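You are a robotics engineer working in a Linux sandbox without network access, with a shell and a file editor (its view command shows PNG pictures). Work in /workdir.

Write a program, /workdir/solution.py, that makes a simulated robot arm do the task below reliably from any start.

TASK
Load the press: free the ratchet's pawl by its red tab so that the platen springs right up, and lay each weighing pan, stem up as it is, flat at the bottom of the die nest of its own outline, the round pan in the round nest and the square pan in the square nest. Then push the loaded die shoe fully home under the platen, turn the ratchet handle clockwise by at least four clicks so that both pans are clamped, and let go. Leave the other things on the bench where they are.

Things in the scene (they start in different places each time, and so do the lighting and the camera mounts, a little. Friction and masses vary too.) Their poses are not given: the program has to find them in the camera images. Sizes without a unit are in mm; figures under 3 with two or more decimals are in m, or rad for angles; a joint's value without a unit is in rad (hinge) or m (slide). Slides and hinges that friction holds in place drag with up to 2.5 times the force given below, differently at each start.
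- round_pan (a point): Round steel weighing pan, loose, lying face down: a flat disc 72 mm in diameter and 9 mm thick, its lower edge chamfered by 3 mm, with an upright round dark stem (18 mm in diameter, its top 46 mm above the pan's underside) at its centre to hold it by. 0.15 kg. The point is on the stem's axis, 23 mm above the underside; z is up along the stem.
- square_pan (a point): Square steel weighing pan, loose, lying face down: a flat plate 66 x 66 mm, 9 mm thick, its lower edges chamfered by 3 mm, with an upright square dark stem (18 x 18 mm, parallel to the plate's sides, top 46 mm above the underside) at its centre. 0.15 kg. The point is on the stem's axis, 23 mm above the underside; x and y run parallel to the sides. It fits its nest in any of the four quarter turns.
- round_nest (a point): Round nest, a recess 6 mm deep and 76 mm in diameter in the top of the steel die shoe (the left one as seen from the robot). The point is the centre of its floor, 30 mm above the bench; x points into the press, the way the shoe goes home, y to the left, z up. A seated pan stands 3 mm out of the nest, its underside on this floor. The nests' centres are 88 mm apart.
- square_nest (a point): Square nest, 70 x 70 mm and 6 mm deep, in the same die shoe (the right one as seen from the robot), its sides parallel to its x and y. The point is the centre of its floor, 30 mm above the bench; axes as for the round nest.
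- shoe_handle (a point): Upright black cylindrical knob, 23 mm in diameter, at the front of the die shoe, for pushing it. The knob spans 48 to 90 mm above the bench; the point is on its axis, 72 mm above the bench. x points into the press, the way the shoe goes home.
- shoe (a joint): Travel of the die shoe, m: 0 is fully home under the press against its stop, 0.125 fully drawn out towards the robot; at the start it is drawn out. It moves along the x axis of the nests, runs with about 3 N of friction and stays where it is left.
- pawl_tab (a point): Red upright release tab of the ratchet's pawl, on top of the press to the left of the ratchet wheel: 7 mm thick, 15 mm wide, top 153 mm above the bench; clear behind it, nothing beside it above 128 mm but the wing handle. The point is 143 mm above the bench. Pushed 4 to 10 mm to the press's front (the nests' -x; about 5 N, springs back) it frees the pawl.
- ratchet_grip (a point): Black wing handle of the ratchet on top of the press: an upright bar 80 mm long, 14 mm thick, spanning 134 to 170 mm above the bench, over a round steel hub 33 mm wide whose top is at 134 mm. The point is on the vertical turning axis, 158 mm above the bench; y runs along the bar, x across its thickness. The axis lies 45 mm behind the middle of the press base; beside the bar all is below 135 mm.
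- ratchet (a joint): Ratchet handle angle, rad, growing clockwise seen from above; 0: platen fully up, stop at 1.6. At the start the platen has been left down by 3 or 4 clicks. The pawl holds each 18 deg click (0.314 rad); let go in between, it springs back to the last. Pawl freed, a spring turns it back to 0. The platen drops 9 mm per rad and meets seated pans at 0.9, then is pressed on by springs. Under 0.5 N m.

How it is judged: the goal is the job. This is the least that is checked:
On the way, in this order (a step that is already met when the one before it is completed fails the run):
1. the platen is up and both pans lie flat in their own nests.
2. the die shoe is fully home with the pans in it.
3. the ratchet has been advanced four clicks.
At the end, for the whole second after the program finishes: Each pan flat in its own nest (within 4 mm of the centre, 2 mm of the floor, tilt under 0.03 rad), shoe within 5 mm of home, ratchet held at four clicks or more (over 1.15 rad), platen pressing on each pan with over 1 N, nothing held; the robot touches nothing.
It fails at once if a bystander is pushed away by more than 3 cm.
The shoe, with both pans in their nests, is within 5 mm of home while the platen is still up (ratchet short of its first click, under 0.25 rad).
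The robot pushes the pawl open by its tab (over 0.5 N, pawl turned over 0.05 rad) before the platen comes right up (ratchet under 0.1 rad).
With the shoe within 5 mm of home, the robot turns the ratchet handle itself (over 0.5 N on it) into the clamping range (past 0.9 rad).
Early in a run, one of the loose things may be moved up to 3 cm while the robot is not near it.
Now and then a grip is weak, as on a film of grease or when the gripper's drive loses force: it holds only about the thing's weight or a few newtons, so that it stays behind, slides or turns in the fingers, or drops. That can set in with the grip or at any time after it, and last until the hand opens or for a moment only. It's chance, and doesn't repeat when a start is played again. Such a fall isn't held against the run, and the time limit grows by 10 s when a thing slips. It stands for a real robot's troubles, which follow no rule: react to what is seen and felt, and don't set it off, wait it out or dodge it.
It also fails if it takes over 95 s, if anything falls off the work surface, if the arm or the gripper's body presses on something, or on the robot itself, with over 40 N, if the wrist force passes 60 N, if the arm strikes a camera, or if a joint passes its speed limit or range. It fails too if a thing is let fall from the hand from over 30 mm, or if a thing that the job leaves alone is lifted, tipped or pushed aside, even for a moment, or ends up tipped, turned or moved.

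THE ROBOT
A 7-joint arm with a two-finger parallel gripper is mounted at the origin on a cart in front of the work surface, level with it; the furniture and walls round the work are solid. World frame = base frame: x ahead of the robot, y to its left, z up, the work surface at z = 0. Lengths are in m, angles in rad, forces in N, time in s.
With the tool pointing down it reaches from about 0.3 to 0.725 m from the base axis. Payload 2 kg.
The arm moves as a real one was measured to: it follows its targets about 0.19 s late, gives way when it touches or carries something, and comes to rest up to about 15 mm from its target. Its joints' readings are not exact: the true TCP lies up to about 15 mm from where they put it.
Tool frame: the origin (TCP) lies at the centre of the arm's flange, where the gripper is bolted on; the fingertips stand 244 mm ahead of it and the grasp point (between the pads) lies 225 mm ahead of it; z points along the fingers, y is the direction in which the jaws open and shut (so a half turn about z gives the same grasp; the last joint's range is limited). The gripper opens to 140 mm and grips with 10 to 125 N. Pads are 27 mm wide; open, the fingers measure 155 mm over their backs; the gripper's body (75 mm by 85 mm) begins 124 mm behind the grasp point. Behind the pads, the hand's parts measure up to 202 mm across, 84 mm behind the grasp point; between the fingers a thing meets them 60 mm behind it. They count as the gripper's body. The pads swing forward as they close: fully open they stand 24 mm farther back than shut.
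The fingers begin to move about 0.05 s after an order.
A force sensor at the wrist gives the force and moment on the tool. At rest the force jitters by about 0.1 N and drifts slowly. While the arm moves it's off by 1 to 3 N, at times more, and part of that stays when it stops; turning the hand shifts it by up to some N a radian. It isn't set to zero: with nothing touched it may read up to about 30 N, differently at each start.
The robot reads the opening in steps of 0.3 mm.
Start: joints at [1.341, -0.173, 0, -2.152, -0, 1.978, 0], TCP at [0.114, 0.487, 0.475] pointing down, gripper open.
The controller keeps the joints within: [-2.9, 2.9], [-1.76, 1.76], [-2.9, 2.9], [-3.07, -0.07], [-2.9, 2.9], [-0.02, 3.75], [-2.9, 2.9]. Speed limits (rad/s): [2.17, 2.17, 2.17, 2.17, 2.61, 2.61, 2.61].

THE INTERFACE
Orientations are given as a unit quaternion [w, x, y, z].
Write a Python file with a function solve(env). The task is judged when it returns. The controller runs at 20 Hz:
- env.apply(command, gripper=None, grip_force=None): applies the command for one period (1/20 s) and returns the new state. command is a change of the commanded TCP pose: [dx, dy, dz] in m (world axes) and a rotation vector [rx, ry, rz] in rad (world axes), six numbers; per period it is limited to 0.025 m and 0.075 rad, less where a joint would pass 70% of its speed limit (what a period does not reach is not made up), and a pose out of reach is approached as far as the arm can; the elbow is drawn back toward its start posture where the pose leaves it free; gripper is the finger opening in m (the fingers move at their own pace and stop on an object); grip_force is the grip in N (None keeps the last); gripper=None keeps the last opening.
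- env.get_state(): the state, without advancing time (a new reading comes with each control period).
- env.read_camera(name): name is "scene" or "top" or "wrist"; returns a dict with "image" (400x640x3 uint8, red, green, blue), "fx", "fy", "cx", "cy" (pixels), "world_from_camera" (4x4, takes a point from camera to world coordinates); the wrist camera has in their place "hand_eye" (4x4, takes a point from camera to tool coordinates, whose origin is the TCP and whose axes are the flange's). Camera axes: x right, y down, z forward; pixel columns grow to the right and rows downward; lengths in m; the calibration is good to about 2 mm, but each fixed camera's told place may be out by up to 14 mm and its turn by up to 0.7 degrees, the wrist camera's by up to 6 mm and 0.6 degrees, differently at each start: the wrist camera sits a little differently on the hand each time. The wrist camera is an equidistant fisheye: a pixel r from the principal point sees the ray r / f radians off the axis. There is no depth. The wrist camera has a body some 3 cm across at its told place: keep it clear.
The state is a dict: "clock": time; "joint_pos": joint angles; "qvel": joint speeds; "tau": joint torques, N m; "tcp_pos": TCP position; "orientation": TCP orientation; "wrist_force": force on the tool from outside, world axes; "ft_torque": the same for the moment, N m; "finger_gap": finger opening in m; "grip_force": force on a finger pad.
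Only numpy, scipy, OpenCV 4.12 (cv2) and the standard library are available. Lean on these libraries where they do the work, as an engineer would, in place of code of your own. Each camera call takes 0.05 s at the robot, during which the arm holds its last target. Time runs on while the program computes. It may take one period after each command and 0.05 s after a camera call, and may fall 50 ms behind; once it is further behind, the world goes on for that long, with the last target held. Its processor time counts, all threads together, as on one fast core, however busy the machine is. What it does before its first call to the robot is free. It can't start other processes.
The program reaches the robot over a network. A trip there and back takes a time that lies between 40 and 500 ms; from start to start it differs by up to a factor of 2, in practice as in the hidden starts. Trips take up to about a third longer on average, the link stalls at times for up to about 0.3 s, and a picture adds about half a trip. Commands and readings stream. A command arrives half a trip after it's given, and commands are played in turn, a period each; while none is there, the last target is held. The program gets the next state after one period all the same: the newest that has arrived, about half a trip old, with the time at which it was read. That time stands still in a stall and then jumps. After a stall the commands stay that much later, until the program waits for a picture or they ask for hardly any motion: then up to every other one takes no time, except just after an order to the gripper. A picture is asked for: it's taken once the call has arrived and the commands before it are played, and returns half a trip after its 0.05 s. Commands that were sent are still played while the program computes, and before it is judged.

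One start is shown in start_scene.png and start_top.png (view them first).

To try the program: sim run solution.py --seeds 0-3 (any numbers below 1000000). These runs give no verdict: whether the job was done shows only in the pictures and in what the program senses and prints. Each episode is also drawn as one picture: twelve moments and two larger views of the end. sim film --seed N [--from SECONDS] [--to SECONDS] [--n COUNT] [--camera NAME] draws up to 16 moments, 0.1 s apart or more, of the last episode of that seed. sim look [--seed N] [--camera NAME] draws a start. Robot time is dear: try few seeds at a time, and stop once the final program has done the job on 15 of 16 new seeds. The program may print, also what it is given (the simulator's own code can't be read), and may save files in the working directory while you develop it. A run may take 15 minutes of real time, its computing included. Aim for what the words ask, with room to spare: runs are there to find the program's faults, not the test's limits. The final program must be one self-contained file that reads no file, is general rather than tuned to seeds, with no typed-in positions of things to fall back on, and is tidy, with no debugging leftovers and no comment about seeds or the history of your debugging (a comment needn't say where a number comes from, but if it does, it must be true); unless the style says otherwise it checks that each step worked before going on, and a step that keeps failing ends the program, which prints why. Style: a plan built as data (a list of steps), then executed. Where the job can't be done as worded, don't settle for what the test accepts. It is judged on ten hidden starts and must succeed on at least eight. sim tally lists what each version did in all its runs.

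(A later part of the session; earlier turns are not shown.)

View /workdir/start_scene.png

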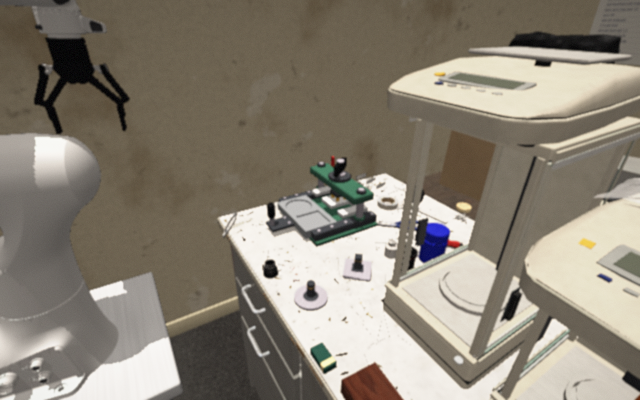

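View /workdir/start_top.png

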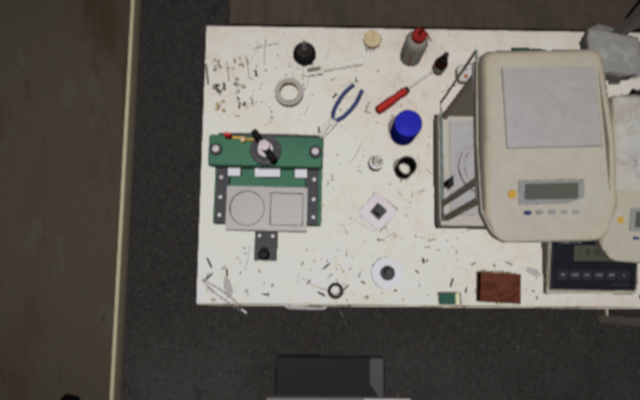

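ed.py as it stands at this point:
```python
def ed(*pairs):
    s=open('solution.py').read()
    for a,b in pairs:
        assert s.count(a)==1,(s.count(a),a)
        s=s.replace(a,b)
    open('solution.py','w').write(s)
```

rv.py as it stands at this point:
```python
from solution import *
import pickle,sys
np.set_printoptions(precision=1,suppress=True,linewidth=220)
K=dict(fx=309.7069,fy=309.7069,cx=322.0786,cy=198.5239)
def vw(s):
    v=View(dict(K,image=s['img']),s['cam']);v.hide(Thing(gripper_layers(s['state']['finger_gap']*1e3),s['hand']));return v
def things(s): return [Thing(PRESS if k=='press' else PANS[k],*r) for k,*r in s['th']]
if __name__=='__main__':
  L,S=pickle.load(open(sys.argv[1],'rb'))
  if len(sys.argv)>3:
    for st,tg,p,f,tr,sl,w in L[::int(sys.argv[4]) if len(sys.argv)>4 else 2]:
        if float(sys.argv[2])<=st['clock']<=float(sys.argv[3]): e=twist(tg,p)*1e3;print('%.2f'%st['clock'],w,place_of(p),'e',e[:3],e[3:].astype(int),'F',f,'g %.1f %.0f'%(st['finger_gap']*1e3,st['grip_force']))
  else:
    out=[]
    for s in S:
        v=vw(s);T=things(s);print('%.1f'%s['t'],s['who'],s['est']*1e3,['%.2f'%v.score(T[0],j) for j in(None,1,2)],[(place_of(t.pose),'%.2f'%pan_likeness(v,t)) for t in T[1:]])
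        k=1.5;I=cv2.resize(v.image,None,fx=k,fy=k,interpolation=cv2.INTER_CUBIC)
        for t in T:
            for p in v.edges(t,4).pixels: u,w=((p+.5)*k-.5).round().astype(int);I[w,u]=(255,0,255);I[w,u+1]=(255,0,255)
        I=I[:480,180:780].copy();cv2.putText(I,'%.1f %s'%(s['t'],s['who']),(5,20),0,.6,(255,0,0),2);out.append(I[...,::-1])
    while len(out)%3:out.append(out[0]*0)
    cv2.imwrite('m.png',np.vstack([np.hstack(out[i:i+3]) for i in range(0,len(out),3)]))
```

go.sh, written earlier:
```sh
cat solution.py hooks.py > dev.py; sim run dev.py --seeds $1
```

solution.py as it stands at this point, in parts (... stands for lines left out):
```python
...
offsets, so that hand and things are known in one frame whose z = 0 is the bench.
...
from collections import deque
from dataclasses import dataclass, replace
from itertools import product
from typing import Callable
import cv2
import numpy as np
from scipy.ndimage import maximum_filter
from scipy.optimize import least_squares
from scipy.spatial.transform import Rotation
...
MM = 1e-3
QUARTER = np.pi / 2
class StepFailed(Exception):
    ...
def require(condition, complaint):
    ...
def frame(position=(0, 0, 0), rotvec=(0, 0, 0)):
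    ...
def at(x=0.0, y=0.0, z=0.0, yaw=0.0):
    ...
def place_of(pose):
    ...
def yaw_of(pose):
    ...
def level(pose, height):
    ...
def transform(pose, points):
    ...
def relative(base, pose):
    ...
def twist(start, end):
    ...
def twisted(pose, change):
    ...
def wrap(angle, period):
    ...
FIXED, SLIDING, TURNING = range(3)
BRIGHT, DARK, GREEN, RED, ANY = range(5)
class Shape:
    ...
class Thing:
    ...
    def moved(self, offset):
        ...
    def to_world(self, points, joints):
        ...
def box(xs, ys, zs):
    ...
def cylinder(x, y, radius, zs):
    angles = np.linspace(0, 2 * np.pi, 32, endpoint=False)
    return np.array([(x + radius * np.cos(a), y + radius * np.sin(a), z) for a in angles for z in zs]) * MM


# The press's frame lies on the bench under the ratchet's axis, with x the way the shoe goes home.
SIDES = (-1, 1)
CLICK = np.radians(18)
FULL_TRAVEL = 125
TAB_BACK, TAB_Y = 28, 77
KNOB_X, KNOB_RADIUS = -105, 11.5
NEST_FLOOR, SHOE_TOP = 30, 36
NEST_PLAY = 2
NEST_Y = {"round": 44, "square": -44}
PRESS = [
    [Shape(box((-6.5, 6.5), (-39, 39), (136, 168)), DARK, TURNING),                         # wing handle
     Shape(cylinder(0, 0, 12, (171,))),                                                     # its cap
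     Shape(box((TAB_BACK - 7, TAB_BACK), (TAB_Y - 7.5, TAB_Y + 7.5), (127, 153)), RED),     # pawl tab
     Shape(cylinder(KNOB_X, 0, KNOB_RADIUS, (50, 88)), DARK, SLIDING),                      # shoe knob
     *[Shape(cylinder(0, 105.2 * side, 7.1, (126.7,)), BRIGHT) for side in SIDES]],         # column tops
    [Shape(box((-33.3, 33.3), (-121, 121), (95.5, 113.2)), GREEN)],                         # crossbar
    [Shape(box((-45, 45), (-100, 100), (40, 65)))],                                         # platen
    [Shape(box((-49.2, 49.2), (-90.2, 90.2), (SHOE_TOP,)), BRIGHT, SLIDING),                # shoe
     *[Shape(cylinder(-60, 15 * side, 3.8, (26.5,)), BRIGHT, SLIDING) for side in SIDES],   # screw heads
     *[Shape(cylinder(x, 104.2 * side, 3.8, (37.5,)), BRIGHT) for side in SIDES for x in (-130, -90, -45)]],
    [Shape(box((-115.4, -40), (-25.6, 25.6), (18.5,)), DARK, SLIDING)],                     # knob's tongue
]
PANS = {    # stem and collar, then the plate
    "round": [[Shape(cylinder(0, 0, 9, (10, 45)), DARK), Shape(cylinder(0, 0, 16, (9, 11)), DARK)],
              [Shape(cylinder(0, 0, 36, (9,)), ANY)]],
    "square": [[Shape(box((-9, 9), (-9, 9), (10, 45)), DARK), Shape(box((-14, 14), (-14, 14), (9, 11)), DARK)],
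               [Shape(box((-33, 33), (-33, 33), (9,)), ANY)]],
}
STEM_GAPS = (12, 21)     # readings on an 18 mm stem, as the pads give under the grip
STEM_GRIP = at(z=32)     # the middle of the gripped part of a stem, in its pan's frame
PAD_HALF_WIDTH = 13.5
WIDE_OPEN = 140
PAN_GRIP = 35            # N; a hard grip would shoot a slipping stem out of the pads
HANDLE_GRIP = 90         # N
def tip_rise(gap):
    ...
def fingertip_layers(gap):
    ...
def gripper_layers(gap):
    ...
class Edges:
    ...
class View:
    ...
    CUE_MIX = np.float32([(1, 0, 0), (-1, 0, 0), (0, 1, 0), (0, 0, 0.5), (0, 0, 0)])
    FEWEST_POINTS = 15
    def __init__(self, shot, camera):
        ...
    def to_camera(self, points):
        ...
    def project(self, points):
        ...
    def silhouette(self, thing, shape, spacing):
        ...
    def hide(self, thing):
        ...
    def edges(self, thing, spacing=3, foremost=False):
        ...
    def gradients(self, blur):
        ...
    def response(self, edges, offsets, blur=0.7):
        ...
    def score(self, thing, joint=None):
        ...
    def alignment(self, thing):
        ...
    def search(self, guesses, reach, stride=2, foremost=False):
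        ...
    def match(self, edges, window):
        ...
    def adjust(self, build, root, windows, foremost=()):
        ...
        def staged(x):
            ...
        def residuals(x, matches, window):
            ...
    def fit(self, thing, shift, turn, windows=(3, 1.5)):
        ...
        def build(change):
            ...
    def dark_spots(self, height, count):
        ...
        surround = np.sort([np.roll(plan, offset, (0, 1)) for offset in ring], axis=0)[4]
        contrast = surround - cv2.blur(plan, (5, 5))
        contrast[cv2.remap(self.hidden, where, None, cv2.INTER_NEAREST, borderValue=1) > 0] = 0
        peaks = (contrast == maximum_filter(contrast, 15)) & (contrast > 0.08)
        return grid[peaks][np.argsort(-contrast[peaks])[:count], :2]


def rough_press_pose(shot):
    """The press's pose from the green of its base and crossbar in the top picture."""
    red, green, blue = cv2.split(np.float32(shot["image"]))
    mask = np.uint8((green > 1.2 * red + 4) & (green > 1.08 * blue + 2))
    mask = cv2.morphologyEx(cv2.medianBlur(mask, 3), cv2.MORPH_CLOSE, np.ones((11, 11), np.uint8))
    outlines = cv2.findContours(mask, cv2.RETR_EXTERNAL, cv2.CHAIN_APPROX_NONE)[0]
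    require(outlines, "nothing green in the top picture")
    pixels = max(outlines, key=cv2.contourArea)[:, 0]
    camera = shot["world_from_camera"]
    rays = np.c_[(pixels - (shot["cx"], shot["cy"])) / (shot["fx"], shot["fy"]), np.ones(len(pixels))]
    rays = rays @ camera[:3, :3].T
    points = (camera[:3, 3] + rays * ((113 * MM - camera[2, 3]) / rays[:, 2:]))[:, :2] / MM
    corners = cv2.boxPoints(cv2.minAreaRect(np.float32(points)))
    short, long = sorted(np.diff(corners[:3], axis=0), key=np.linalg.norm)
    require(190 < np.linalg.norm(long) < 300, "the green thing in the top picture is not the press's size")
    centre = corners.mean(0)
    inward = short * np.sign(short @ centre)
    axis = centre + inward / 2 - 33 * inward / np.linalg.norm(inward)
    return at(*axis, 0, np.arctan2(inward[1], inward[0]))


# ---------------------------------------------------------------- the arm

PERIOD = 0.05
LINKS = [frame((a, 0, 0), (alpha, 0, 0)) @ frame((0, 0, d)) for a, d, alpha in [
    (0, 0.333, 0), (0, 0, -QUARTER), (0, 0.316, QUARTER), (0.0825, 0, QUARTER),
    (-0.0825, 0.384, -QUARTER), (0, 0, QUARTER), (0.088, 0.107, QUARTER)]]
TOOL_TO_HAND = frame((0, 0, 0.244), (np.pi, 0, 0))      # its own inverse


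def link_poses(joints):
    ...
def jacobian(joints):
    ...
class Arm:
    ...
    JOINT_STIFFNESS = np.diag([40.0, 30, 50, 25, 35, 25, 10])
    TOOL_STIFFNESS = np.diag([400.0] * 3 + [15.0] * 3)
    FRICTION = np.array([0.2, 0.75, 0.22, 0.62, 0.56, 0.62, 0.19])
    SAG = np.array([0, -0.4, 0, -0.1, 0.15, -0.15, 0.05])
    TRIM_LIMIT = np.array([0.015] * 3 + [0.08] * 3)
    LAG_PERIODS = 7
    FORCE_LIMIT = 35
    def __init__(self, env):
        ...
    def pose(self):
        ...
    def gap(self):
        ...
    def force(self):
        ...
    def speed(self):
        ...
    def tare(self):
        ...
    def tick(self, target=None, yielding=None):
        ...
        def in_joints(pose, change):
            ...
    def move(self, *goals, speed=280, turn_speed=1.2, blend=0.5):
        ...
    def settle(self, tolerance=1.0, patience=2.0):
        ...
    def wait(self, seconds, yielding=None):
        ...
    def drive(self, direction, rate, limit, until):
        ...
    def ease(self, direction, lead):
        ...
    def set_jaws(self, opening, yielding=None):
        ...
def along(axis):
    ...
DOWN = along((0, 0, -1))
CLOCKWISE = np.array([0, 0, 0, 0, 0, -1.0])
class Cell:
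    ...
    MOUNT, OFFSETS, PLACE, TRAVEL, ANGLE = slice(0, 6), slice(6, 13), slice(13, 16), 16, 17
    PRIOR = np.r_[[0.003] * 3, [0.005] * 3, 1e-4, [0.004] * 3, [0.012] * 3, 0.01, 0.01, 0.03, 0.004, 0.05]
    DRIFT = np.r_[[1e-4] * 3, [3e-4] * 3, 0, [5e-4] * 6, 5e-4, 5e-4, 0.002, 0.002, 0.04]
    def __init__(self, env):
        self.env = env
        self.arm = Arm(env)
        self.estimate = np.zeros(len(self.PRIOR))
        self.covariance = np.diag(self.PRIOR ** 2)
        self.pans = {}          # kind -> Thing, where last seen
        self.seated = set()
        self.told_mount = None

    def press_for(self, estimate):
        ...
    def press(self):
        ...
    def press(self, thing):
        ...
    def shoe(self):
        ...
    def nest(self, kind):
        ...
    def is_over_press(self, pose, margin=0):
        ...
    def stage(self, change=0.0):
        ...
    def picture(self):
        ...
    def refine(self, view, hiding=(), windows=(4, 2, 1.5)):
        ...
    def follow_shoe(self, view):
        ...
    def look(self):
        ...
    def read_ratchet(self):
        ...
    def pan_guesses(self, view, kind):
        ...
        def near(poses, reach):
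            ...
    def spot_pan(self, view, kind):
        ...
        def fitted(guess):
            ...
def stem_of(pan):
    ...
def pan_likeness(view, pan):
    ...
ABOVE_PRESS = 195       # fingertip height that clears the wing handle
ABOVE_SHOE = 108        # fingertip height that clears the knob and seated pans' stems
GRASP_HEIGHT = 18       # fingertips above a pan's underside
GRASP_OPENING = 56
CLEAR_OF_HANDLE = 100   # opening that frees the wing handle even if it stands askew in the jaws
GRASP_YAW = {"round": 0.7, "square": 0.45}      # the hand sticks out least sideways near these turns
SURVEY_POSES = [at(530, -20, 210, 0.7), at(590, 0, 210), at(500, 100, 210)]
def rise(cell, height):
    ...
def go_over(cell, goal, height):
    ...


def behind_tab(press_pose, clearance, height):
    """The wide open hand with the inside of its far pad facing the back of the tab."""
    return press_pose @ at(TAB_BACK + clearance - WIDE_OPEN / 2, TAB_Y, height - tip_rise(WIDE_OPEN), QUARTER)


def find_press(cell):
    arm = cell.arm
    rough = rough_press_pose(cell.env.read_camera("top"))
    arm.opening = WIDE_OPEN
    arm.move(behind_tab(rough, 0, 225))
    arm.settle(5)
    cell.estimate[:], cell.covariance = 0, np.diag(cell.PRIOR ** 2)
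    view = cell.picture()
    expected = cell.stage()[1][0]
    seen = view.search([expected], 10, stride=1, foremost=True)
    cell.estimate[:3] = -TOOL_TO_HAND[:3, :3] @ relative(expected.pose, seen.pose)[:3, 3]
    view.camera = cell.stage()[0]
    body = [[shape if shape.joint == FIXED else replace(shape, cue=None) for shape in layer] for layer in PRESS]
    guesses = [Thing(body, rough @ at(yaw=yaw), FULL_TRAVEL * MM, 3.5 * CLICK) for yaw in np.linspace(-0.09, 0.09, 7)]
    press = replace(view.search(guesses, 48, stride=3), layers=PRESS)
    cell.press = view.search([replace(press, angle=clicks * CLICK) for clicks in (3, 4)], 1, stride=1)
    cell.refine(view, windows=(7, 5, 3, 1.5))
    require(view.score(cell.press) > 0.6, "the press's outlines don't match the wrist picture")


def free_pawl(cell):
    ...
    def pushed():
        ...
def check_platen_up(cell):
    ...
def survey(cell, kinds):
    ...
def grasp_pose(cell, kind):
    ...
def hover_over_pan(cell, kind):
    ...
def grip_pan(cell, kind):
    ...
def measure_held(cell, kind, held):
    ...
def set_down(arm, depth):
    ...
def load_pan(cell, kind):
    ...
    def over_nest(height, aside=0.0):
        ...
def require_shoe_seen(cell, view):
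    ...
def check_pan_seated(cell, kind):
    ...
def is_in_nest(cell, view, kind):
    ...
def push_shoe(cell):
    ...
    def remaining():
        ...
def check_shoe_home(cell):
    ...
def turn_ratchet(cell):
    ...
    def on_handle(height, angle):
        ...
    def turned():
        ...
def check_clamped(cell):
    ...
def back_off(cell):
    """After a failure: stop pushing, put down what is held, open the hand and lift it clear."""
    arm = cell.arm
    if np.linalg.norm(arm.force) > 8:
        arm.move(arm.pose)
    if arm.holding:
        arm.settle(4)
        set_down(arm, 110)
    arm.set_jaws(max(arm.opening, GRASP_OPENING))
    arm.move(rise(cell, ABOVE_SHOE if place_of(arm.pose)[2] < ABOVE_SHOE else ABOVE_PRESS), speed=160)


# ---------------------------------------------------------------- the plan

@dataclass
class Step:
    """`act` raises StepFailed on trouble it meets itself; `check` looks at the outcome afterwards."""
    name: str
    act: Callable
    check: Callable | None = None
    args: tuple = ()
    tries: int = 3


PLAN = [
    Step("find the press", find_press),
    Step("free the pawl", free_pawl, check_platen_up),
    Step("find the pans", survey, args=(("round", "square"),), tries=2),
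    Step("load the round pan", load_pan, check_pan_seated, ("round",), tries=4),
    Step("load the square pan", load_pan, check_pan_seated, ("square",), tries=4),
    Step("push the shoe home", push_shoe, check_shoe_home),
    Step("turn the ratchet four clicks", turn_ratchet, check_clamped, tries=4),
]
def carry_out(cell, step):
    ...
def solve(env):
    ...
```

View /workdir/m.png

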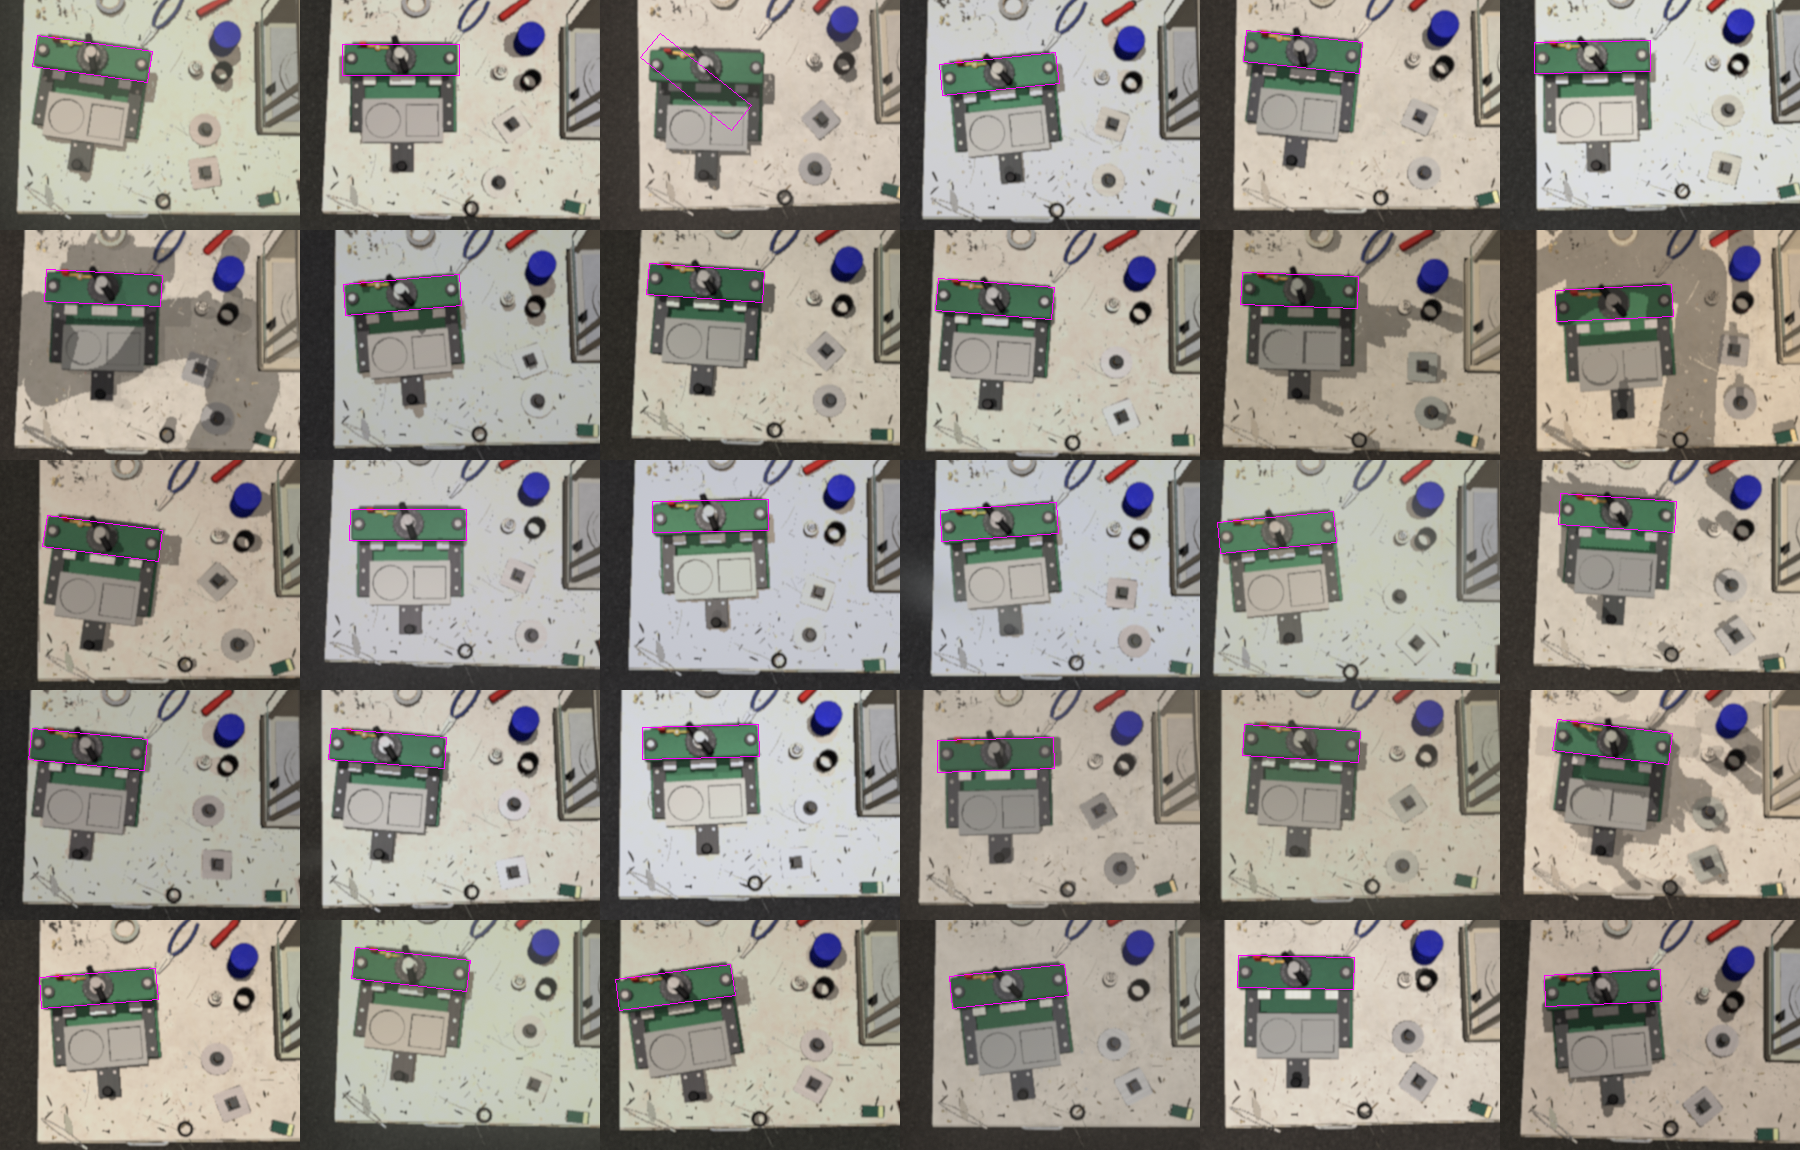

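```bash
cd /workdir; python3 - <<'E'
from ed import ed
s=open('solution.py').read()
a=s.index('def rough_press_pose');b=s.index('# ---------------------------------------------------------------- the arm')
ed((s[a:b],'''def rough_press_pose(shot):
    """The press's pose from the back edge of its green crossbar in the top picture."""
    image = np.float32(shot["image"])
    white = np.percentile(image[::4, ::4], 80, axis=(0, 1))
    red, green, blue = np.moveaxis(image / white, 2, 0)
    mask = cv2.medianBlur(np.uint8((green > 1.2 * red + 0.02) & (green > 1.05 * blue + 0.01)), 5)
    _, labels = cv2.connectedComponents(cv2.dilate(mask, np.ones((35, 35), np.uint8)))
    require(mask.any(), "nothing green in the top picture")
    pixels = np.argwhere(labels * mask == np.bincount(labels[mask > 0]).argmax())[:, ::-1]
    camera = shot["world_from_camera"]
    rays = np.c_[(pixels - (shot["cx"], shot["cy"])) / (shot["fx"], shot["fy"]), np.ones(len(pixels))]
    rays = rays @ camera[:3, :3].T
    points = (camera[:3, 3] + rays * ((CROSSBAR_TOP * MM - camera[2, 3]) / rays[:, 2:])) / MM

    def on_back_edge(yaw):
        depths = transform(at(yaw=-yaw), points)[:, 0]
        return np.exp((np.minimum(depths - np.percentile(depths, 99), 0)) / 8).sum()

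    bearing = np.arctan2(*points.mean(0)[1::-1])
    yaw = max(bearing + np.arange(-1, 1, 0.015), key=on_back_edge)
    low, high = np.percentile(transform(at(yaw=-yaw), points), (1, 99), axis=0)
    require(190 < high[1] - low[1] < 290, "the green thing in the top picture is not the press's size")
    return at(yaw=yaw) @ at(high[0] - 30, (low[1] + high[1]) / 2)


'''),
("(95.5, 113.2)), GREEN)],                         #","(95.5, CROSSBAR_TOP)), GREEN)],                  #"),
("NEST_PLAY = 2\n","NEST_PLAY = 2\nCROSSBAR_TOP = 113.2\n"))
E
for s in $(seq 130 147); do sim look --seed $s --camera top; done | awk '{print $2}' >> looks.txt
python3 - <<'E'
from solution import *
import pickle,time
c=pickle.load(open('d/p0.pkl','rb'))['top'];o=[]
for f in open('looks.txt').read().split():
    I=cv2.imread(f);t=time.time();P=rough_press_pose(dict(c,image=I[...,::-1].copy()));t=time.time()-t
    q=transform(np.linalg.inv(c['world_from_camera'])@P,box((-33,33),(-121,121),(113,))[[0,1,3,2]]);q=q[:,:2]/q[:,2:]*c['fx']+(c['cx'],c['cy'])
    cv2.polylines(I,[np.int32(q.round())],True,(255,0,255));o.append(I[100:280,180:360])
print(t);cv2.imwrite('m.png',np.vstack([np.hstack(o[i:i+8]) for i in range(0,48,8)]))
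E
```

View /workdir/m.png

```text
0.031016826629638672
```

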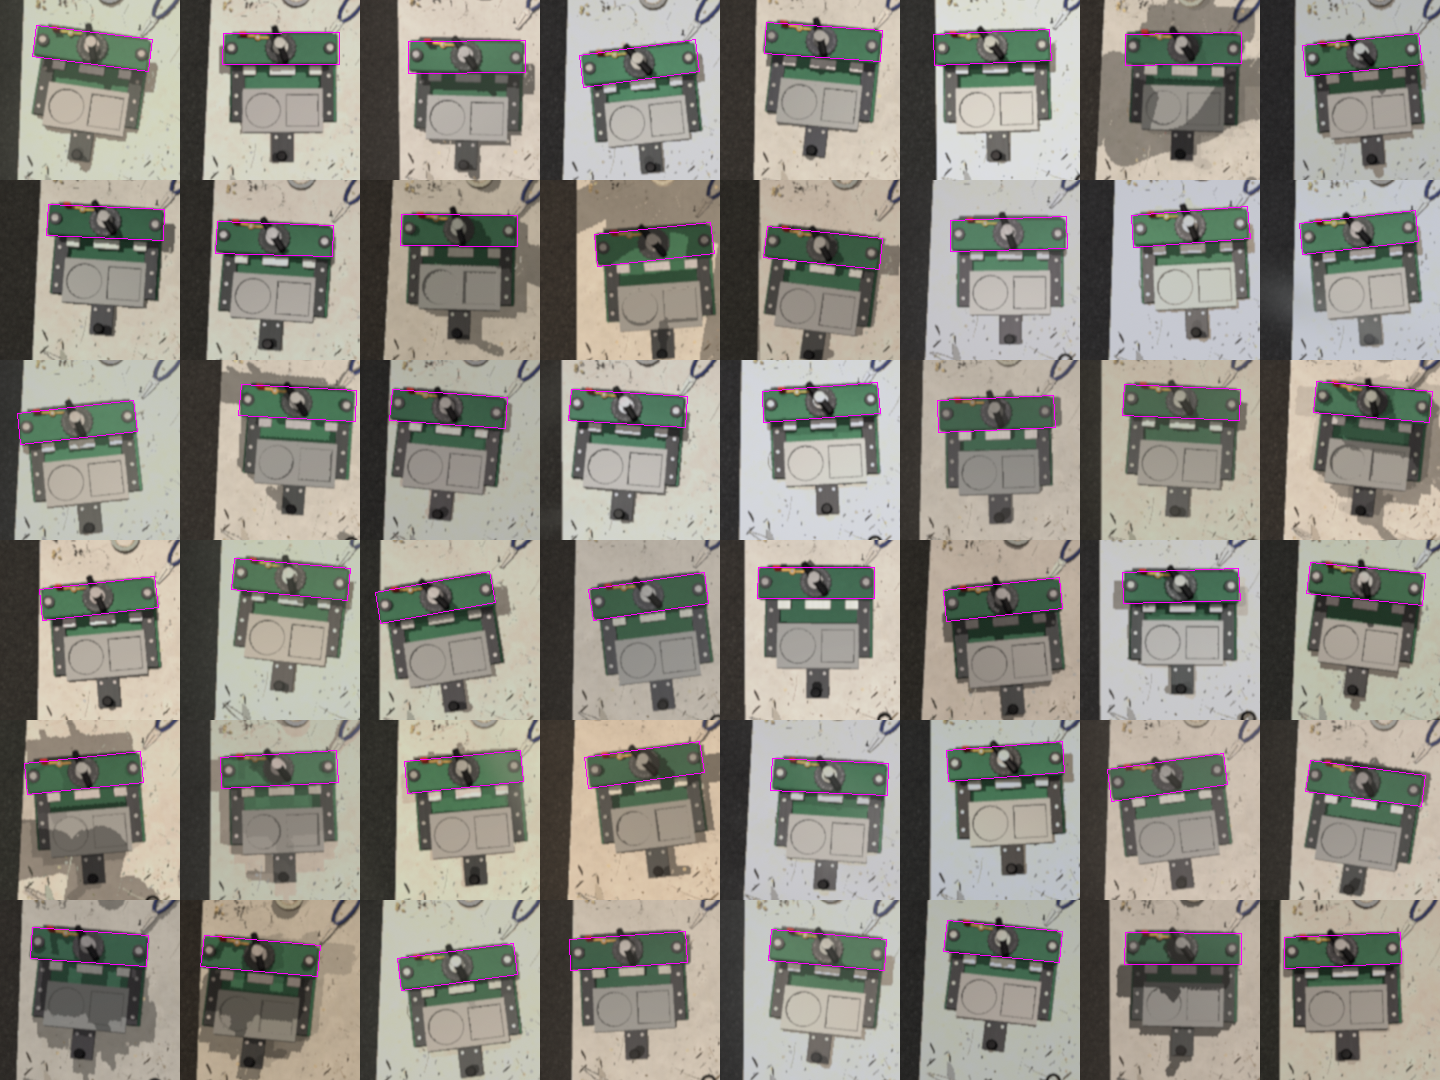

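```bash
cd /workdir; python3 - <<'E'
from ed import ed
ed(('''def find_press(cell):
    arm = cell.arm
    rough = rough_press_pose(cell.env.read_camera("top"))
''','''def sight_press(cell):
    cell.sighted = rough_press_pose(cell.env.read_camera("top"))


def measure_press(cell):
    """Start the estimates afresh from one wrist picture of the fingertips and the whole press."""
    arm, rough = cell.arm, cell.sighted
'''),
('''    Step("find the press", find_press),
''','''    Step("find the press", sight_press),
    Step("measure the press", measure_press),
'''),
("        self.told_mount = None\n","        self.sighted = None     # the press's pose according to the top camera\n        self.told_mount = None\n        self.fingertips = None\n"))
E
sh go.sh 140-141; sh go.sh 110;  sh go.sh 106
```

```text
seed 140: ran (66.28 s, 2.66 s of it while the program computed)
  peaks (forces smoothed over 0.04 s; joint_speed as a share of its limit): {'wrist_N': 20.22, 'joint_speed': 0.46}
  printed:
      0.0 s  find the press: done
      3.9 s  measure the press: done
     12.2 s  free the pawl: done
     14.9 s  find the pans: done
       held [  0.1   0.  -17.3] [  0.1  -0.1 -21.1] [ 0.  -0.9 -0. ] gap 15.5 grip 40
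       release [ 0.7 -0.1  1.9] [-0.1 -0.1 -0.1] [-1.1 -0.1  3.2]
       seated round [ 0.6 -0.1] 0.0 deg score 0.98
     30.7 s  load the round pan: done
       held [ -0.3   0.  -18.1] [  0.3   0.2 -18.8] [-0.  -0.4  0.5] gap 16.4 grip 35
       release [ 1.6 -0.  -0.3] [-0.  -0.3 -0. ] [-1.2 -0.4  4.5]
       seated square [ 1.7 -0.3] -0.7 deg score 1.00
     45.8 s  load the square pan: done
     55.7 s  push the shoe home: done
     64.7 s  turn the ratchet four clicks: done
    The press is loaded and clamped.
    d/r6763928.pkl
seed 141: ran (63.73 s, 2.64 s of it while the program computed)
  peaks (forces smoothed over 0.04 s; joint_speed as a share of its limit): {'wrist_N': 14.78, 'joint_speed': 0.5}
  printed:
      0.0 s  find the press: done
      3.9 s  measure the press: done
     13.0 s  free the pawl: done
     15.6 s  find the pans: done
       held [ -0.6   0.  -18.2] [ -0.4  -0.  -17.5] [-0.  -0.5 -0. ] gap 15.8 grip 35
       release [1.1 0.1 0.9] [-0.  -0.2 -0.1] [-0.6 -0.5  4.2]
       seated round [ 0.9 -0.2] 0.0 deg score 0.99
     30.0 s  load the round pan: done
       held [  0.2   0.  -17.7] [  1.2   0.2 -17.8] [ 0.  -0.9 -0.2] gap 16.4 grip 35
       release [ 1.8 -0.1  0.9] [-0.  -0.3 -0.1] [-0.1  0.1  2.1]
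       seated square [ 1.6 -0.3] -0.5 deg score 0.99
     44.1 s  load the square pan: done
     53.5 s  push the shoe home: done
     62.1 s  turn the ratchet four clicks: done
    The press is loaded and clamped.
    d/r4143151.pkl
seed 140 drawn, picture: /workdir/pics/film_22_140.png
seed 141 drawn, picture: /workdir/pics/film_22_141.png
2 run
seed 110: ran (67.64 s, 2.58 s of it while the program computed)
  peaks (forces smoothed over 0.04 s; joint_speed as a share of its limit): {'wrist_N': 18.23, 'joint_speed': 0.45}
  printed:
      0.0 s  find the press: done
      4.2 s  measure the press: done
     11.7 s  free the pawl: done
     14.4 s  find the pans: done
       held [  0.3   0.  -17.7] [  1.   -0.1 -17.8] [ 0. -1.  0.] gap 15.8 grip 35
       release [1.5 0.  0.8] [ 0.  -0.2 -0.1] [-0.4 -0.2  1.9]
       seated round [1.2 0.2] -0.0 deg score 1.00
     29.7 s  load the round pan: done
       held [  0.7   0.  -20.6] [  1.   -0.1 -20.3] [-0.  -0.5  0.3] gap 16.4 grip 35
       release [1.2 0.2 1. ] [-0.1  0.2 -0.2] [-0.6  0.2  1.9]
       seated square [1.2 0.1] 0.9 deg score 1.00
     48.2 s  load the square pan: done
     58.0 s  push the shoe home: done
     66.1 s  turn the ratchet four clicks: done
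    The press is loaded and clamped.
    d/r9639465.pkl
seed 110 drawn, picture: /workdir/pics/film_23_110.png
1 run
seed 106: ran (63.53 s, 2.8 s of it while the program computed)
  peaks (forces smoothed over 0.04 s; joint_speed as a share of its limit): {'wrist_N': 15.26, 'joint_speed': 0.45}
  printed:
      0.0 s  find the press: done
      3.9 s  measure the press: done
     12.3 s  free the pawl: done
     14.8 s  find the pans: done
       held [ -0.    0.  -17.6] [  0.8   0.  -17.3] [ 0.  -0.6  0. ] gap 15.8 grip 35
       release [ 1.1 -0.4  0.7] [-0.  -0.2 -0.2] [ 0.2 -0.2  3. ]
       seated round [ 0.9 -0.7] -0.0 deg score 0.98
     29.8 s  load the round pan: done
       held [  0.3   0.  -17.4] [  1.1   0.1 -17.5] [ 0.  -0.2  0. ] gap 16.4 grip 35
       release [ 1.5 -0.8 -0.1] [-0.1 -0.2  0.1] [-1.3  0.2  6.6]
       seated square [ 1.7 -1. ] -0.8 deg score 0.98
     43.6 s  load the square pan: done
     53.0 s  push the shoe home: done
     61.9 s  turn the ratchet four clicks: done
    The press is loaded and clamped.
    d/r5411910.pkl
seed 106 drawn, picture: /workdir/pics/film_24_106.png
1 run
```

```bash
cd /workdir; python3 rv.py d/r9639465.pkl 30.5 41 5 | cut -c1-120; python3 rv.py d/r9639465.pkl | cut -d']' -f2-; sed -n '/^# -.* the steps/,$p' solution.py; awk 'length>120' solution.py
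```

```text
30.52 move.tick2 [572.3 158.8 105.7] e [11.5 65.5 -2.3] [-6  5  0] F [0.4 2.2 1.4] g 55.9 0
30.77 move.tick2 [567.   89.8 105.9] e [15.5 64.6 -2.1] [-6  7 -4] F [0.4 0.9 1.4] g 55.9 0
31.03 move.tick2 [555.   14.2 107.1] e [12.9 57.1 -0.9] [-5  7 -6] F [0.4 0.  1.4] g 55.9 0
31.28 move.tick2 [543.3 -52.7 107.5] e [10.1 56.2 -0.5] [-4  6 -5] F [ 0.2 -0.7  0.9] g 55.9 0
31.43 move.tick2 [536.9 -90.3 107.8] e [ 8.4 52.6  8.9] [-3  6 -6] F [-0.1 -0.4  2.6] g 55.9 0
31.77 move.tick2 [ 526.6 -139.1  106.9] e [-1.6  6.  33.9] [ 0  3 -6] F [-0.9 -0.3  2.6] g 55.9 0
32.02 settle.tick2 [ 526.6 -140.8   83.6] e [-1.7  4.3 10.6] [-2 -1 -3] F [-2.1  2.7  2.9] g 55.9 0
32.27 settle.tick2 [ 524.3 -140.4   71.3] e [-4.   4.7 -1.7] [-1  8 -2] F [-2.8  2.7  1.8] g 55.9 0
32.53 settle.tick2 [ 524.6 -139.9   71.2] e [-3.6  5.2 -1.8] [ 0  7 -2] F [-3.5  3.3  2.8] g 55.9 0
32.78 settle.tick2 [ 525.  -139.5   71.1] e [-3.2  5.6 -1.9] [ 1  6 -2] F [-4.6  4.1  3.3] g 55.9 0
33.03 settle.tick2 [ 525.3 -139.    71. ] e [-2.9  6.1 -2. ] [ 3  5 -2] F [-5.2  4.4  3.7] g 55.9 0
33.27 settle.tick2 [ 525.6 -138.6   71. ] e [-2.7  6.5 -2. ] [ 5  4 -2] F [-6.5  5.2  3.8] g 55.9 0
33.52 settle.tick2 [ 525.8 -138.2   71. ] e [-2.5  6.9 -2. ] [ 6  4 -2] F [-7.2  5.4  4.2] g 55.9 0
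33.77 settle.tick2 [ 525.9 -137.9   71.1] e [-2.4  7.2 -1.9] [ 7  3 -2] F [-7.4  5.7  4. ] g 55.9 0
34.44 move.tick2 [ 524.9 -136.5   70.9] e [-2.5  9.   6.4] [10  6  2] F [-0.9  0.7 -0.6] g 55.9 0
34.70 move.tick2 [ 528.2 -137.6   68.5] e [ 1.6  8.1 13.3] [ 6 -7  6] F [ 2.3 -0.   0.5] g 55.9 0
34.95 move.tick2 [ 527.5 -138.5   60.3] e [ 1.   7.2 17.2] [ 6 -8  4] F [ 3.3 -0.3  0. ] g 55.9 0
35.11 move.tick2 [ 527.7 -138.9   54.4] e [ 1.2  6.8 30.2] [ 5 -9  4] F [ 3.4 -1.  -0.2] g 55.9 0
35.44 move.tick2 [ 526.2 -139.4   34.9] e [-0.4  6.3 16.8] [ 4 -4  3] F [ 2.9 -0.9 -0.4] g 55.9 0
35.69 settle.tick2 [ 527.1 -139.5   28.3] e [ 0.6  6.2 10.3] [ 3 -7  3] F [ 3.7 -1.2 -0.1] g 55.9 0
35.94 settle.tick2 [ 526.5 -139.2   22.6] e [-0.   6.5  4.6] [ 4 -5  3] F [ 2.8 -1.2 -0.6] g 55.9 0
36.19 settle.tick2 [ 526.4 -139.1   22.3] e [-0.1  6.6  4.3] [ 5 -4  3] F [ 3.3 -1.1 -0.6] g 55.9 0
36.44 settle.tick2 [ 526.4 -139.2   22.3] e [-0.2  6.6  4.3] [ 4 -4  4] F [ 2.9 -0.7 -0.4] g 55.9 0
36.69 settle.tick2 [ 525.9 -140.3   22. ] e [-0.6  5.4  4. ] [ 0 -3  4] F [ 2.1 -0.2 -0.2] g 55.9 0
36.95 settle.tick2 [ 525.6 -141.1   21.8] e [-1.   4.7  3.8] [-1 -1  4] F [ 2.6 -0.2 -0.1] g 55.9 0
37.19 settle.tick2 [ 525.4 -141.2   21.5] e [-1.2  4.5  3.5] [-2 -1  4] F [ 2.6 -0.1 -0.3] g 55.9 0
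37.45 settle.tick2 [ 525.3 -141.1   21.1] e [-1.3  4.6  3.1] [-2  0  4] F [2.3 0.3 0. ] g 55.9 0
37.69 set_jaws.tick2 [ 525.2 -140.9   20.8] e [-1.4  4.8  2.8] [-1  0  4] F [ 1.7  0.7 -0.1] g 55.9 0
37.94 set_jaws.tick2 [ 525.2 -140.7   20.5] e [-1.3  5.   2.5] [0 0 4] F [ 1.7  0.8 -0.1] g 23.4 0
38.19 move.tick2 [ 525.9 -140.2   20.6] e [-0.6  5.5  2.2] [ 0 -1  3] F [0.7 1.4 3.2] g 16.4 35
38.45 move.tick2 [ 526.  -140.1   20.6] e [ -0.6   5.6 -10.4] [ 0 -1  3] F [1.2 1.1 1.3] g 16.4 35
38.69 move.tick2 [ 526.1 -140.    20.7] e [ -0.5   5.7 -42.2] [ 1 -1  3] F [0.8 1.5 0.6] g 16.4 35
38.95 move.tick2 [ 520.8 -138.3   24.3] e [ -5.7   7.5 -64.7] [ 7 18  1] F [ 1.6  1.5 -6.1] g 16.4 35
39.19 move.tick2 [ 520.1 -135.9   52.5] e [ -6.5   9.8 -41.5] [11 25  3] F [ 1.3 -0.1 -7. ] g 16.4 35
39.44 move.tick2 [ 523.4 -136.6   84.1] e [ -5.1   1.2 -10. ] [10 11  2] F [ 4.4 -1.4 -5.2] g 16.4 35
39.69 move.tick2 [ 523.9 -137.5   89. ] e [-14.8 -41.4  -5.7] [ 8  7 -1] F [ 3.7 -2.3 -4. ] g 16.4 35
39.93 move.tick2 [ 527.3 -130.8   90.2] e [-24.9 -89.6  -5.3] [ 6  5 -5] F [ 7.1 -6.5 -4.4] g 16.4 35
40.20 move.tick2 [537.7 -80.8  90.6] e [ -27.5 -100.7   -5.6] [ 9  4 -3] F [ 8.4 -7.  -4.1] g 16.4 35
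40.44 move.tick2 [546.9 -22.   94. ] e [ -25.1 -112.8   -2.5] [8 1 2] F [ 6.1 -4.8 -3.8] g 16.4 35
40.70 move.tick2 [556.4  43.2  97.8] e [-16.  -64.    1.2] [7 0 5] F [ 8.7 -6.7 -4.4] g 16.4 35
40.94 settle.tick2 [559.9 103.6  97.1] e [-12.4  -3.6   0.5] [ 7  0 10] F [ 7.4 -4.6 -4.3] g 16.4 35
 ['0.87', '0.88', '0.92'] []
 ['0.81', '0.71', '0.95'] []
 ['0.84', '0.84', '0.88'] []
 ['0.95', '1.00', '0.00'] [(array([ 438.8, -144.2,    0. ]), '0.81'), (array([ 528.3, -145.1,    0. ]), '0.78')]
 ['0.15', '0.15', '0.00'] [(array([ 438.1, -145.2,    0. ]), '0.82')]
 ['0.92', '0.93', '0.00'] [(array([573.9, 194.9,  73.3]), '0.78')]
 ['0.91', '0.94', '0.00'] [(array([576.7, 196.3,  30. ]), '0.81'), (array([576.7, 195.4,  30. ]), '0.83')]
 ['0.89', '0.94', '0.86'] [(array([ 526.6, -145.7,    0. ]), '0.82')]
 ['0.93', '0.96', '0.00'] [(array([570.6, 105.9,  74.6]), '0.78')]
 ['0.94', '0.98', '0.00'] [(array([575.1, 108.1,  30. ]), '0.80'), (array([574.6, 107.2,  30. ]), '0.82')]
 ['0.89', '0.94', '0.85'] []
 ['0.88', '0.83', '0.93'] []
# ---------------------------------------------------------------- the steps (mm)

ABOVE_PRESS = 195       # fingertip height that clears the wing handle
ABOVE_SHOE = 108        # fingertip height that clears the knob and seated pans' stems
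GRASP_HEIGHT = 18       # fingertips above a pan's underside
GRASP_OPENING = 56
CLEAR_OF_HANDLE = 100   # opening that frees the wing handle even if it stands askew in the jaws
GRASP_YAW = {"round": 0.7, "square": 0.45}      # the hand sticks out least sideways near these turns
SURVEY_POSES = [at(530, -20, 210, 0.7), at(590, 0, 210), at(500, 100, 210)]


def rise(cell, height):
    """The pose straight above the hand's target, at least at a height."""
    return level(cell.arm.target, max(height, place_of(cell.arm.target)[2]))


def go_over(cell, goal, height):
    """Go to a pose by way of a safe height."""
    cell.arm.move(rise(cell, height), level(goal, max(height, place_of(goal)[2])), goal)


def behind_tab(press_pose, clearance, height):
    """The wide open hand with the inside of its far pad facing the back of the tab."""
    return press_pose @ at(TAB_BACK + clearance - WIDE_OPEN / 2, TAB_Y, height - tip_rise(WIDE_OPEN), QUARTER)


def sight_press(cell):
    cell.sighted = rough_press_pose(cell.env.read_camera("top"))


def measure_press(cell):
    """Start the estimates afresh from one wrist picture of the fingertips and the whole press."""
    arm, rough = cell.arm, cell.sighted
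    arm.opening = WIDE_OPEN
    arm.move(behind_tab(rough, 0, 225))
    arm.settle(5)
    cell.estimate[:], cell.covariance = 0, np.diag(cell.PRIOR ** 2)
    view = cell.picture()
    expected = cell.stage()[1][0]
    seen = view.search([expected], 10, stride=1, foremost=True)
    cell.estimate[:3] = -TOOL_TO_HAND[:3, :3] @ relative(expected.pose, seen.pose)[:3, 3]
    view.camera = cell.stage()[0]
    body = [[shape if shape.joint == FIXED else replace(shape, cue=None) for shape in layer] for layer in PRESS]
    guesses = [Thing(body, rough @ at(yaw=yaw), FULL_TRAVEL * MM, 3.5 * CLICK) for yaw in np.linspace(-0.09, 0.09, 7)]
    press = replace(view.search(guesses, 48, stride=3), layers=PRESS)
    cell.press = view.search([replace(press, angle=clicks * CLICK) for clicks in (3, 4)], 1, stride=1)
    cell.refine(view, windows=(7, 5, 3, 1.5))
    require(view.score(cell.press) > 0.6, "the press's outlines don't match the wrist picture")


def free_pawl(cell):
    arm = cell.arm
    arm.opening = WIDE_OPEN
    arm.move(behind_tab(cell.press.pose, 12, 175), behind_tab(cell.press.pose, 9, 138), speed=140)
    arm.settle(2)
    cell.look()
    arm.tare()
    inward = cell.press.pose[:3, 0]
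    touching = behind_tab(cell.press.pose, 0, 137)
    arm.move(behind_tab(cell.press.pose, -8, 137), speed=50)

    def pushed():
        return (place_of(touching) - place_of(arm.pose)) @ inward

    # The pawl lets go suddenly, so creep up to that point, then hold the tab well over.
    arm.drive(along(-inward), 0.01, 0.04, lambda: pushed() > 3 or arm.force @ inward > 12)
    arm.ease(along(-inward), 10 * MM)
    for _ in range(18):
        correction = 1.5 * PERIOD * (7 - pushed()) * MM
        arm.tick(twisted(arm.target, along(-inward) * correction), yielding=along(inward))
    arm.move(behind_tab(cell.press.pose, 8, 139), speed=100)
    arm.move(behind_tab(cell.press.pose, 8, 220))
    arm.settle(6)


def check_platen_up(cell):
    angle = cell.read_ratchet()
    require(angle < 0.1, f"the ratchet still stands at {angle:.2f} rad")


def survey(cell, kinds):
    """Look over the bench from above until all of some pans have been seen."""
    missing = list(kinds)
    for pose in SURVEY_POSES:
        cell.arm.move(rise(cell, ABOVE_PRESS), pose)
        cell.arm.settle(6)
        view = cell.look()
        missing = [kind for kind in missing if not cell.spot_pan(view, kind)]
        if not missing:
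            return
    raise StepFailed(f"no upright {' or '.join(missing)} pan can be seen")


def grasp_pose(cell, kind):
    """An upright hand round the stem; a pan that leans is righted as the jaws shut."""
    pan = cell.pans[kind].pose
    yaw = yaw_of(cell.press.pose) if cell.is_over_press(pan, 45) else GRASP_YAW[kind]
    if kind == "square":
        yaw += wrap(yaw_of(pan) - yaw, QUARTER)
    x, y, _ = place_of(pan @ STEM_GRIP)
    return at(x, y, place_of(pan)[2] + GRASP_HEIGHT, yaw)


def hover_over_pan(cell, kind):
    """Bring the open hand over a pan, which may have moved since it was seen; returns the last picture."""
    arm = cell.arm
    arm.opening = GRASP_OPENING
    for _ in range(4):
        go_over(cell, grasp_pose(cell, kind) @ at(z=55), ABOVE_SHOE)
        arm.settle(4)
        view = cell.look()
        if not cell.spot_pan(view, kind):
            survey(cell, [kind])
        elif np.hypot(*place_of(relative(grasp_pose(cell, kind), arm.pose))[:2]) < 12:
            return view
    raise StepFailed(f"the {kind} pan is not where it was seen")


def grip_pan(cell, kind):
    """Grip a pan by its stem; returns its pose in the hand frame."""
    arm = cell.arm
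    grasp = grasp_pose(cell, kind)
    arm.tare()
    arm.move(grasp @ at(z=38), grasp, speed=90)
    arm.settle(2)
    arm.set_jaws(0, along(grasp[:3, 1]))
    require(STEM_GAPS[0] < arm.gap < STEM_GAPS[1], f"the fingers shut to {arm.gap:.1f} mm, not on the stem")
    arm.holding = True
    # The jaws centre and square the stem, so only its place and lean along the pads remain.
    stem = relative(arm.pose, cell.pans[kind].pose @ STEM_GRIP)
    lean = np.arctan2(stem[0, 2], stem[2, 2])
    return frame(stem[:3, 3] * (1, 0, 1), (0, lean, 0)) @ np.linalg.inv(STEM_GRIP)


def measure_held(cell, kind, held):
    """Look at the pan in the hand and the press under it; returns the pan's pose in the hand frame."""
    view = cell.picture()
    pan = Thing(PANS[kind], cell.arm.pose @ held)
    slid = [pan.moved(at(z=-drop) @ STEM_GRIP @ frame(rotvec=(0, pitch, 0)) @ np.linalg.inv(STEM_GRIP))
            for drop in (0, 8, 16, 24) for pitch in (-0.2, 0, 0.2)]
    firm = view.fit(pan, (1.5, 0.7, 1.5), (0.005, 0.015, 0.01))
    loose = view.fit(view.search(slid, 6, stride=1), (3, 1, 4), (0.005, 0.08, 0.01))
    pan = loose if view.score(loose) > view.score(firm) + 0.08 else firm
    held = relative(cell.arm.pose, pan.pose)
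    cell.refine(view, hiding=[pan])
    require_shoe_seen(cell, view)
    return held


def set_down(arm, depth):
    """Lower the held pan until it is felt to land, by `depth` at most, and let go."""
    arm.tare()
    arm.drive(DOWN, 0.02, depth * MM, lambda: arm.force[2] > 3.5)
    arm.ease(DOWN, 2 * MM)
    arm.wait(0.25, DOWN)
    arm.holding = False
    arm.set_jaws(GRASP_OPENING, DOWN)


def load_pan(cell, kind):
    arm = cell.arm
    view = hover_over_pan(cell, kind)
    if cell.is_over_press(cell.pans[kind].pose) and is_in_nest(cell, view, kind):
        return
    held = grip_pan(cell, kind)

    def over_nest(height, aside=0.0):
        return cell.nest(kind) @ at(0, aside, height - NEST_FLOOR) @ np.linalg.inv(held)

    # Come in along the line of the nests, between the knob and the crossbar, and just so high
    # that the fingers would pass over the pan if it dropped onto the shoe.
    side = place_of(relative(cell.shoe, arm.pose))[1]
    crosses_other = any(min(side, NEST_Y[kind]) < NEST_Y[other] < max(side, NEST_Y[kind]) for other in cell.seated)
    height = 95 if crosses_other else 76
    route = [rise(cell, height + GRASP_HEIGHT), over_nest(height)]
    if abs(side) > 140:
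        route.insert(1, over_nest(height, np.sign(side) * 110 - NEST_Y[kind]))
    try:
        arm.move(route[0], speed=140)
        arm.move(*route[1:], speed=230, blend=1)
        arm.settle(4)
        held = measure_held(cell, kind, held)
        arm.move(over_nest(SHOE_TOP + 5), speed=70)
        arm.settle(1.1, patience=1.5)
        set_down(arm, 30)
    finally:
        lying = arm.pose @ held
        cell.pans[kind] = Thing(PANS[kind], level(lying, NEST_FLOOR if cell.is_over_press(lying) else 0))
    arm.move(rise(cell, ABOVE_SHOE), speed=160)
    arm.settle(5)


def require_shoe_seen(cell, view):
    require(view.score(cell.press, SLIDING) > 0.5, "the shoe can't be made out")


def check_pan_seated(cell, kind):
    view = cell.picture()
    cell.refine(view, hiding=[cell.pans[kind]])
    require_shoe_seen(cell, view)
    require(is_in_nest(cell, view, kind), f"the {kind} pan does not lie within the rim of its nest")
    cell.seated.add(kind)


def is_in_nest(cell, view, kind):
    """Goes by the stem and its collar, as the plate's edge is easily mistaken for the nest's."""
    stem = stem_of(Thing(PANS[kind], cell.nest(kind)))
    stem = view.fit(view.search([stem], 10, stride=1), (3, 3, 0), (0, 0, 0.1 * (kind == "square")))
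    offset = relative(cell.nest(kind), stem.pose)
    off_centre = np.linalg.norm(place_of(offset)[:2], np.inf if kind == "square" else 2)
    return view.score(stem) > 0.7 and off_centre + 30 * abs(yaw_of(offset)) < NEST_PLAY + 1


def push_shoe(cell):
    """Push with the fingers a little apart, so that the knob centres itself between them."""
    arm = cell.arm
    arm.opening = 8
    contact_x = KNOB_X - KNOB_RADIUS - PAD_HALF_WIDTH + 1
    go_over(cell, cell.shoe @ at(contact_x - 12, 0, 58), ABOVE_SHOE)
    arm.settle(2.5)
    arm.tare()
    inward = cell.press.pose[:3, 0]

    def remaining():
        return contact_x - place_of(relative(cell.press.pose, arm.pose))[0]

    arm.drive(along(inward), 0.08, 0.2, lambda: remaining() < 25 or -arm.force @ inward > 18)
    drag = -arm.force @ inward
    arm.drive(along(inward), 0.04, 0.1, lambda: -arm.force @ inward > drag + 6 and arm.speed < 8)
    arm.ease(along(inward), 35 * MM)
    cell.press = replace(cell.press, travel=max(remaining(), 0) * MM)
    arm.move(cell.shoe @ at(contact_x - 10, 0, 60), speed=160)
    arm.move(cell.shoe @ at(contact_x - 10, 0, ABOVE_PRESS))
    arm.opening = CLEAR_OF_HANDLE
    arm.move(cell.press.pose @ at(-40, 0, ABOVE_PRESS, QUARTER))
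    arm.settle(5)


def check_shoe_home(cell):
    require_shoe_seen(cell, cell.look())
    require(cell.press.travel < 2.5 * MM, f"the shoe is {cell.press.travel / MM:.1f} mm short of home")


def turn_ratchet(cell):
    arm = cell.arm

    def on_handle(height, angle):
        return cell.press.pose @ at(0, 0, height, QUARTER - angle)

    def turned():
        return QUARTER - yaw_of(relative(cell.press.pose, arm.pose))

    arm.opening, arm.grip_force = GRASP_OPENING, HANDLE_GRIP
    go_over(cell, on_handle(ABOVE_PRESS - 10, cell.press.angle), ABOVE_PRESS - 10)
    arm.move(on_handle(143, cell.press.angle), speed=90)
    arm.settle(1.5)
    arm.tare()
    arm.set_jaws(0, along(arm.pose[:3, 1]))
    require(6 < arm.gap < 20, f"the fingers shut to {arm.gap:.1f} mm, not on the handle")
    # Overshoot the fourth click by nearly half a click, then ease the handle back onto the pawl.
    arm.move(on_handle(143, 4.4 * CLICK), turn_speed=0.9)
    arm.wait(0.3, CLOCKWISE)
    arm.drive(CLOCKWISE, 0.2, 0.15, lambda: turned() > 4.4 * CLICK)
    arm.move(on_handle(143, 4.05 * CLICK), turn_speed=0.5)
    arm.set_jaws(CLEAR_OF_HANDLE, CLOCKWISE)
    arm.move(rise(cell, ABOVE_PRESS), on_handle(ABOVE_PRESS + 10, 4 * CLICK) @ at(15), speed=160)
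    arm.settle(5)


def check_clamped(cell):
    angle = cell.read_ratchet()
    require(angle > 3.7 * CLICK, f"the ratchet holds at only {angle:.2f} rad")


def back_off(cell):
    """After a failure: stop pushing, put down what is held, open the hand and lift it clear."""
    arm = cell.arm
    if np.linalg.norm(arm.force) > 8:
        arm.move(arm.pose)
    if arm.holding:
        arm.settle(4)
        set_down(arm, 110)
    arm.set_jaws(max(arm.opening, GRASP_OPENING))
    arm.move(rise(cell, ABOVE_SHOE if place_of(arm.pose)[2] < ABOVE_SHOE else ABOVE_PRESS), speed=160)


# ---------------------------------------------------------------- the plan

@dataclass
class Step:
    """`act` raises StepFailed on trouble it meets itself; `check` looks at the outcome afterwards."""
    name: str
    act: Callable
    check: Callable | None = None
    args: tuple = ()
    tries: int = 3


PLAN = [
    Step("find the press", sight_press),
    Step("measure the press", measure_press),
    Step("free the pawl", free_pawl, check_platen_up),
    Step("find the pans", survey, args=(("round", "square"),), tries=2),
    Step("load the round pan", load_pan, check_pan_seated, ("round",), tries=4),
    Step("load the square pan", load_pan, check_pan_seated, ("square",), tries=4),
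    Step("push the shoe home", push_shoe, check_shoe_home),
    Step("turn the ratchet four clicks", turn_ratchet, check_clamped, tries=4),
]


def carry_out(cell, step):
    """Try a step until it has worked; False if it keeps failing."""
    for attempt in range(1, step.tries + 1):
        try:
            if attempt > 1:
                back_off(cell)
            step.act(cell, *step.args)
            if step.check:
                step.check(cell, *step.args)
        except StepFailed as failure:
            print(f"{cell.arm.state['clock']:5.1f} s  {step.name}, try {attempt}: {failure}")
        else:
            print(f"{cell.arm.state['clock']:5.1f} s  {step.name}: done")
            return True
    return False


def solve(env):
    cell = Cell(env)
    for step in PLAN:
        if not carry_out(cell, step):
            print(f"Giving up: could not {step.name} in {step.tries} tries.")
            return
    print("The press is loaded and clamped.")
```

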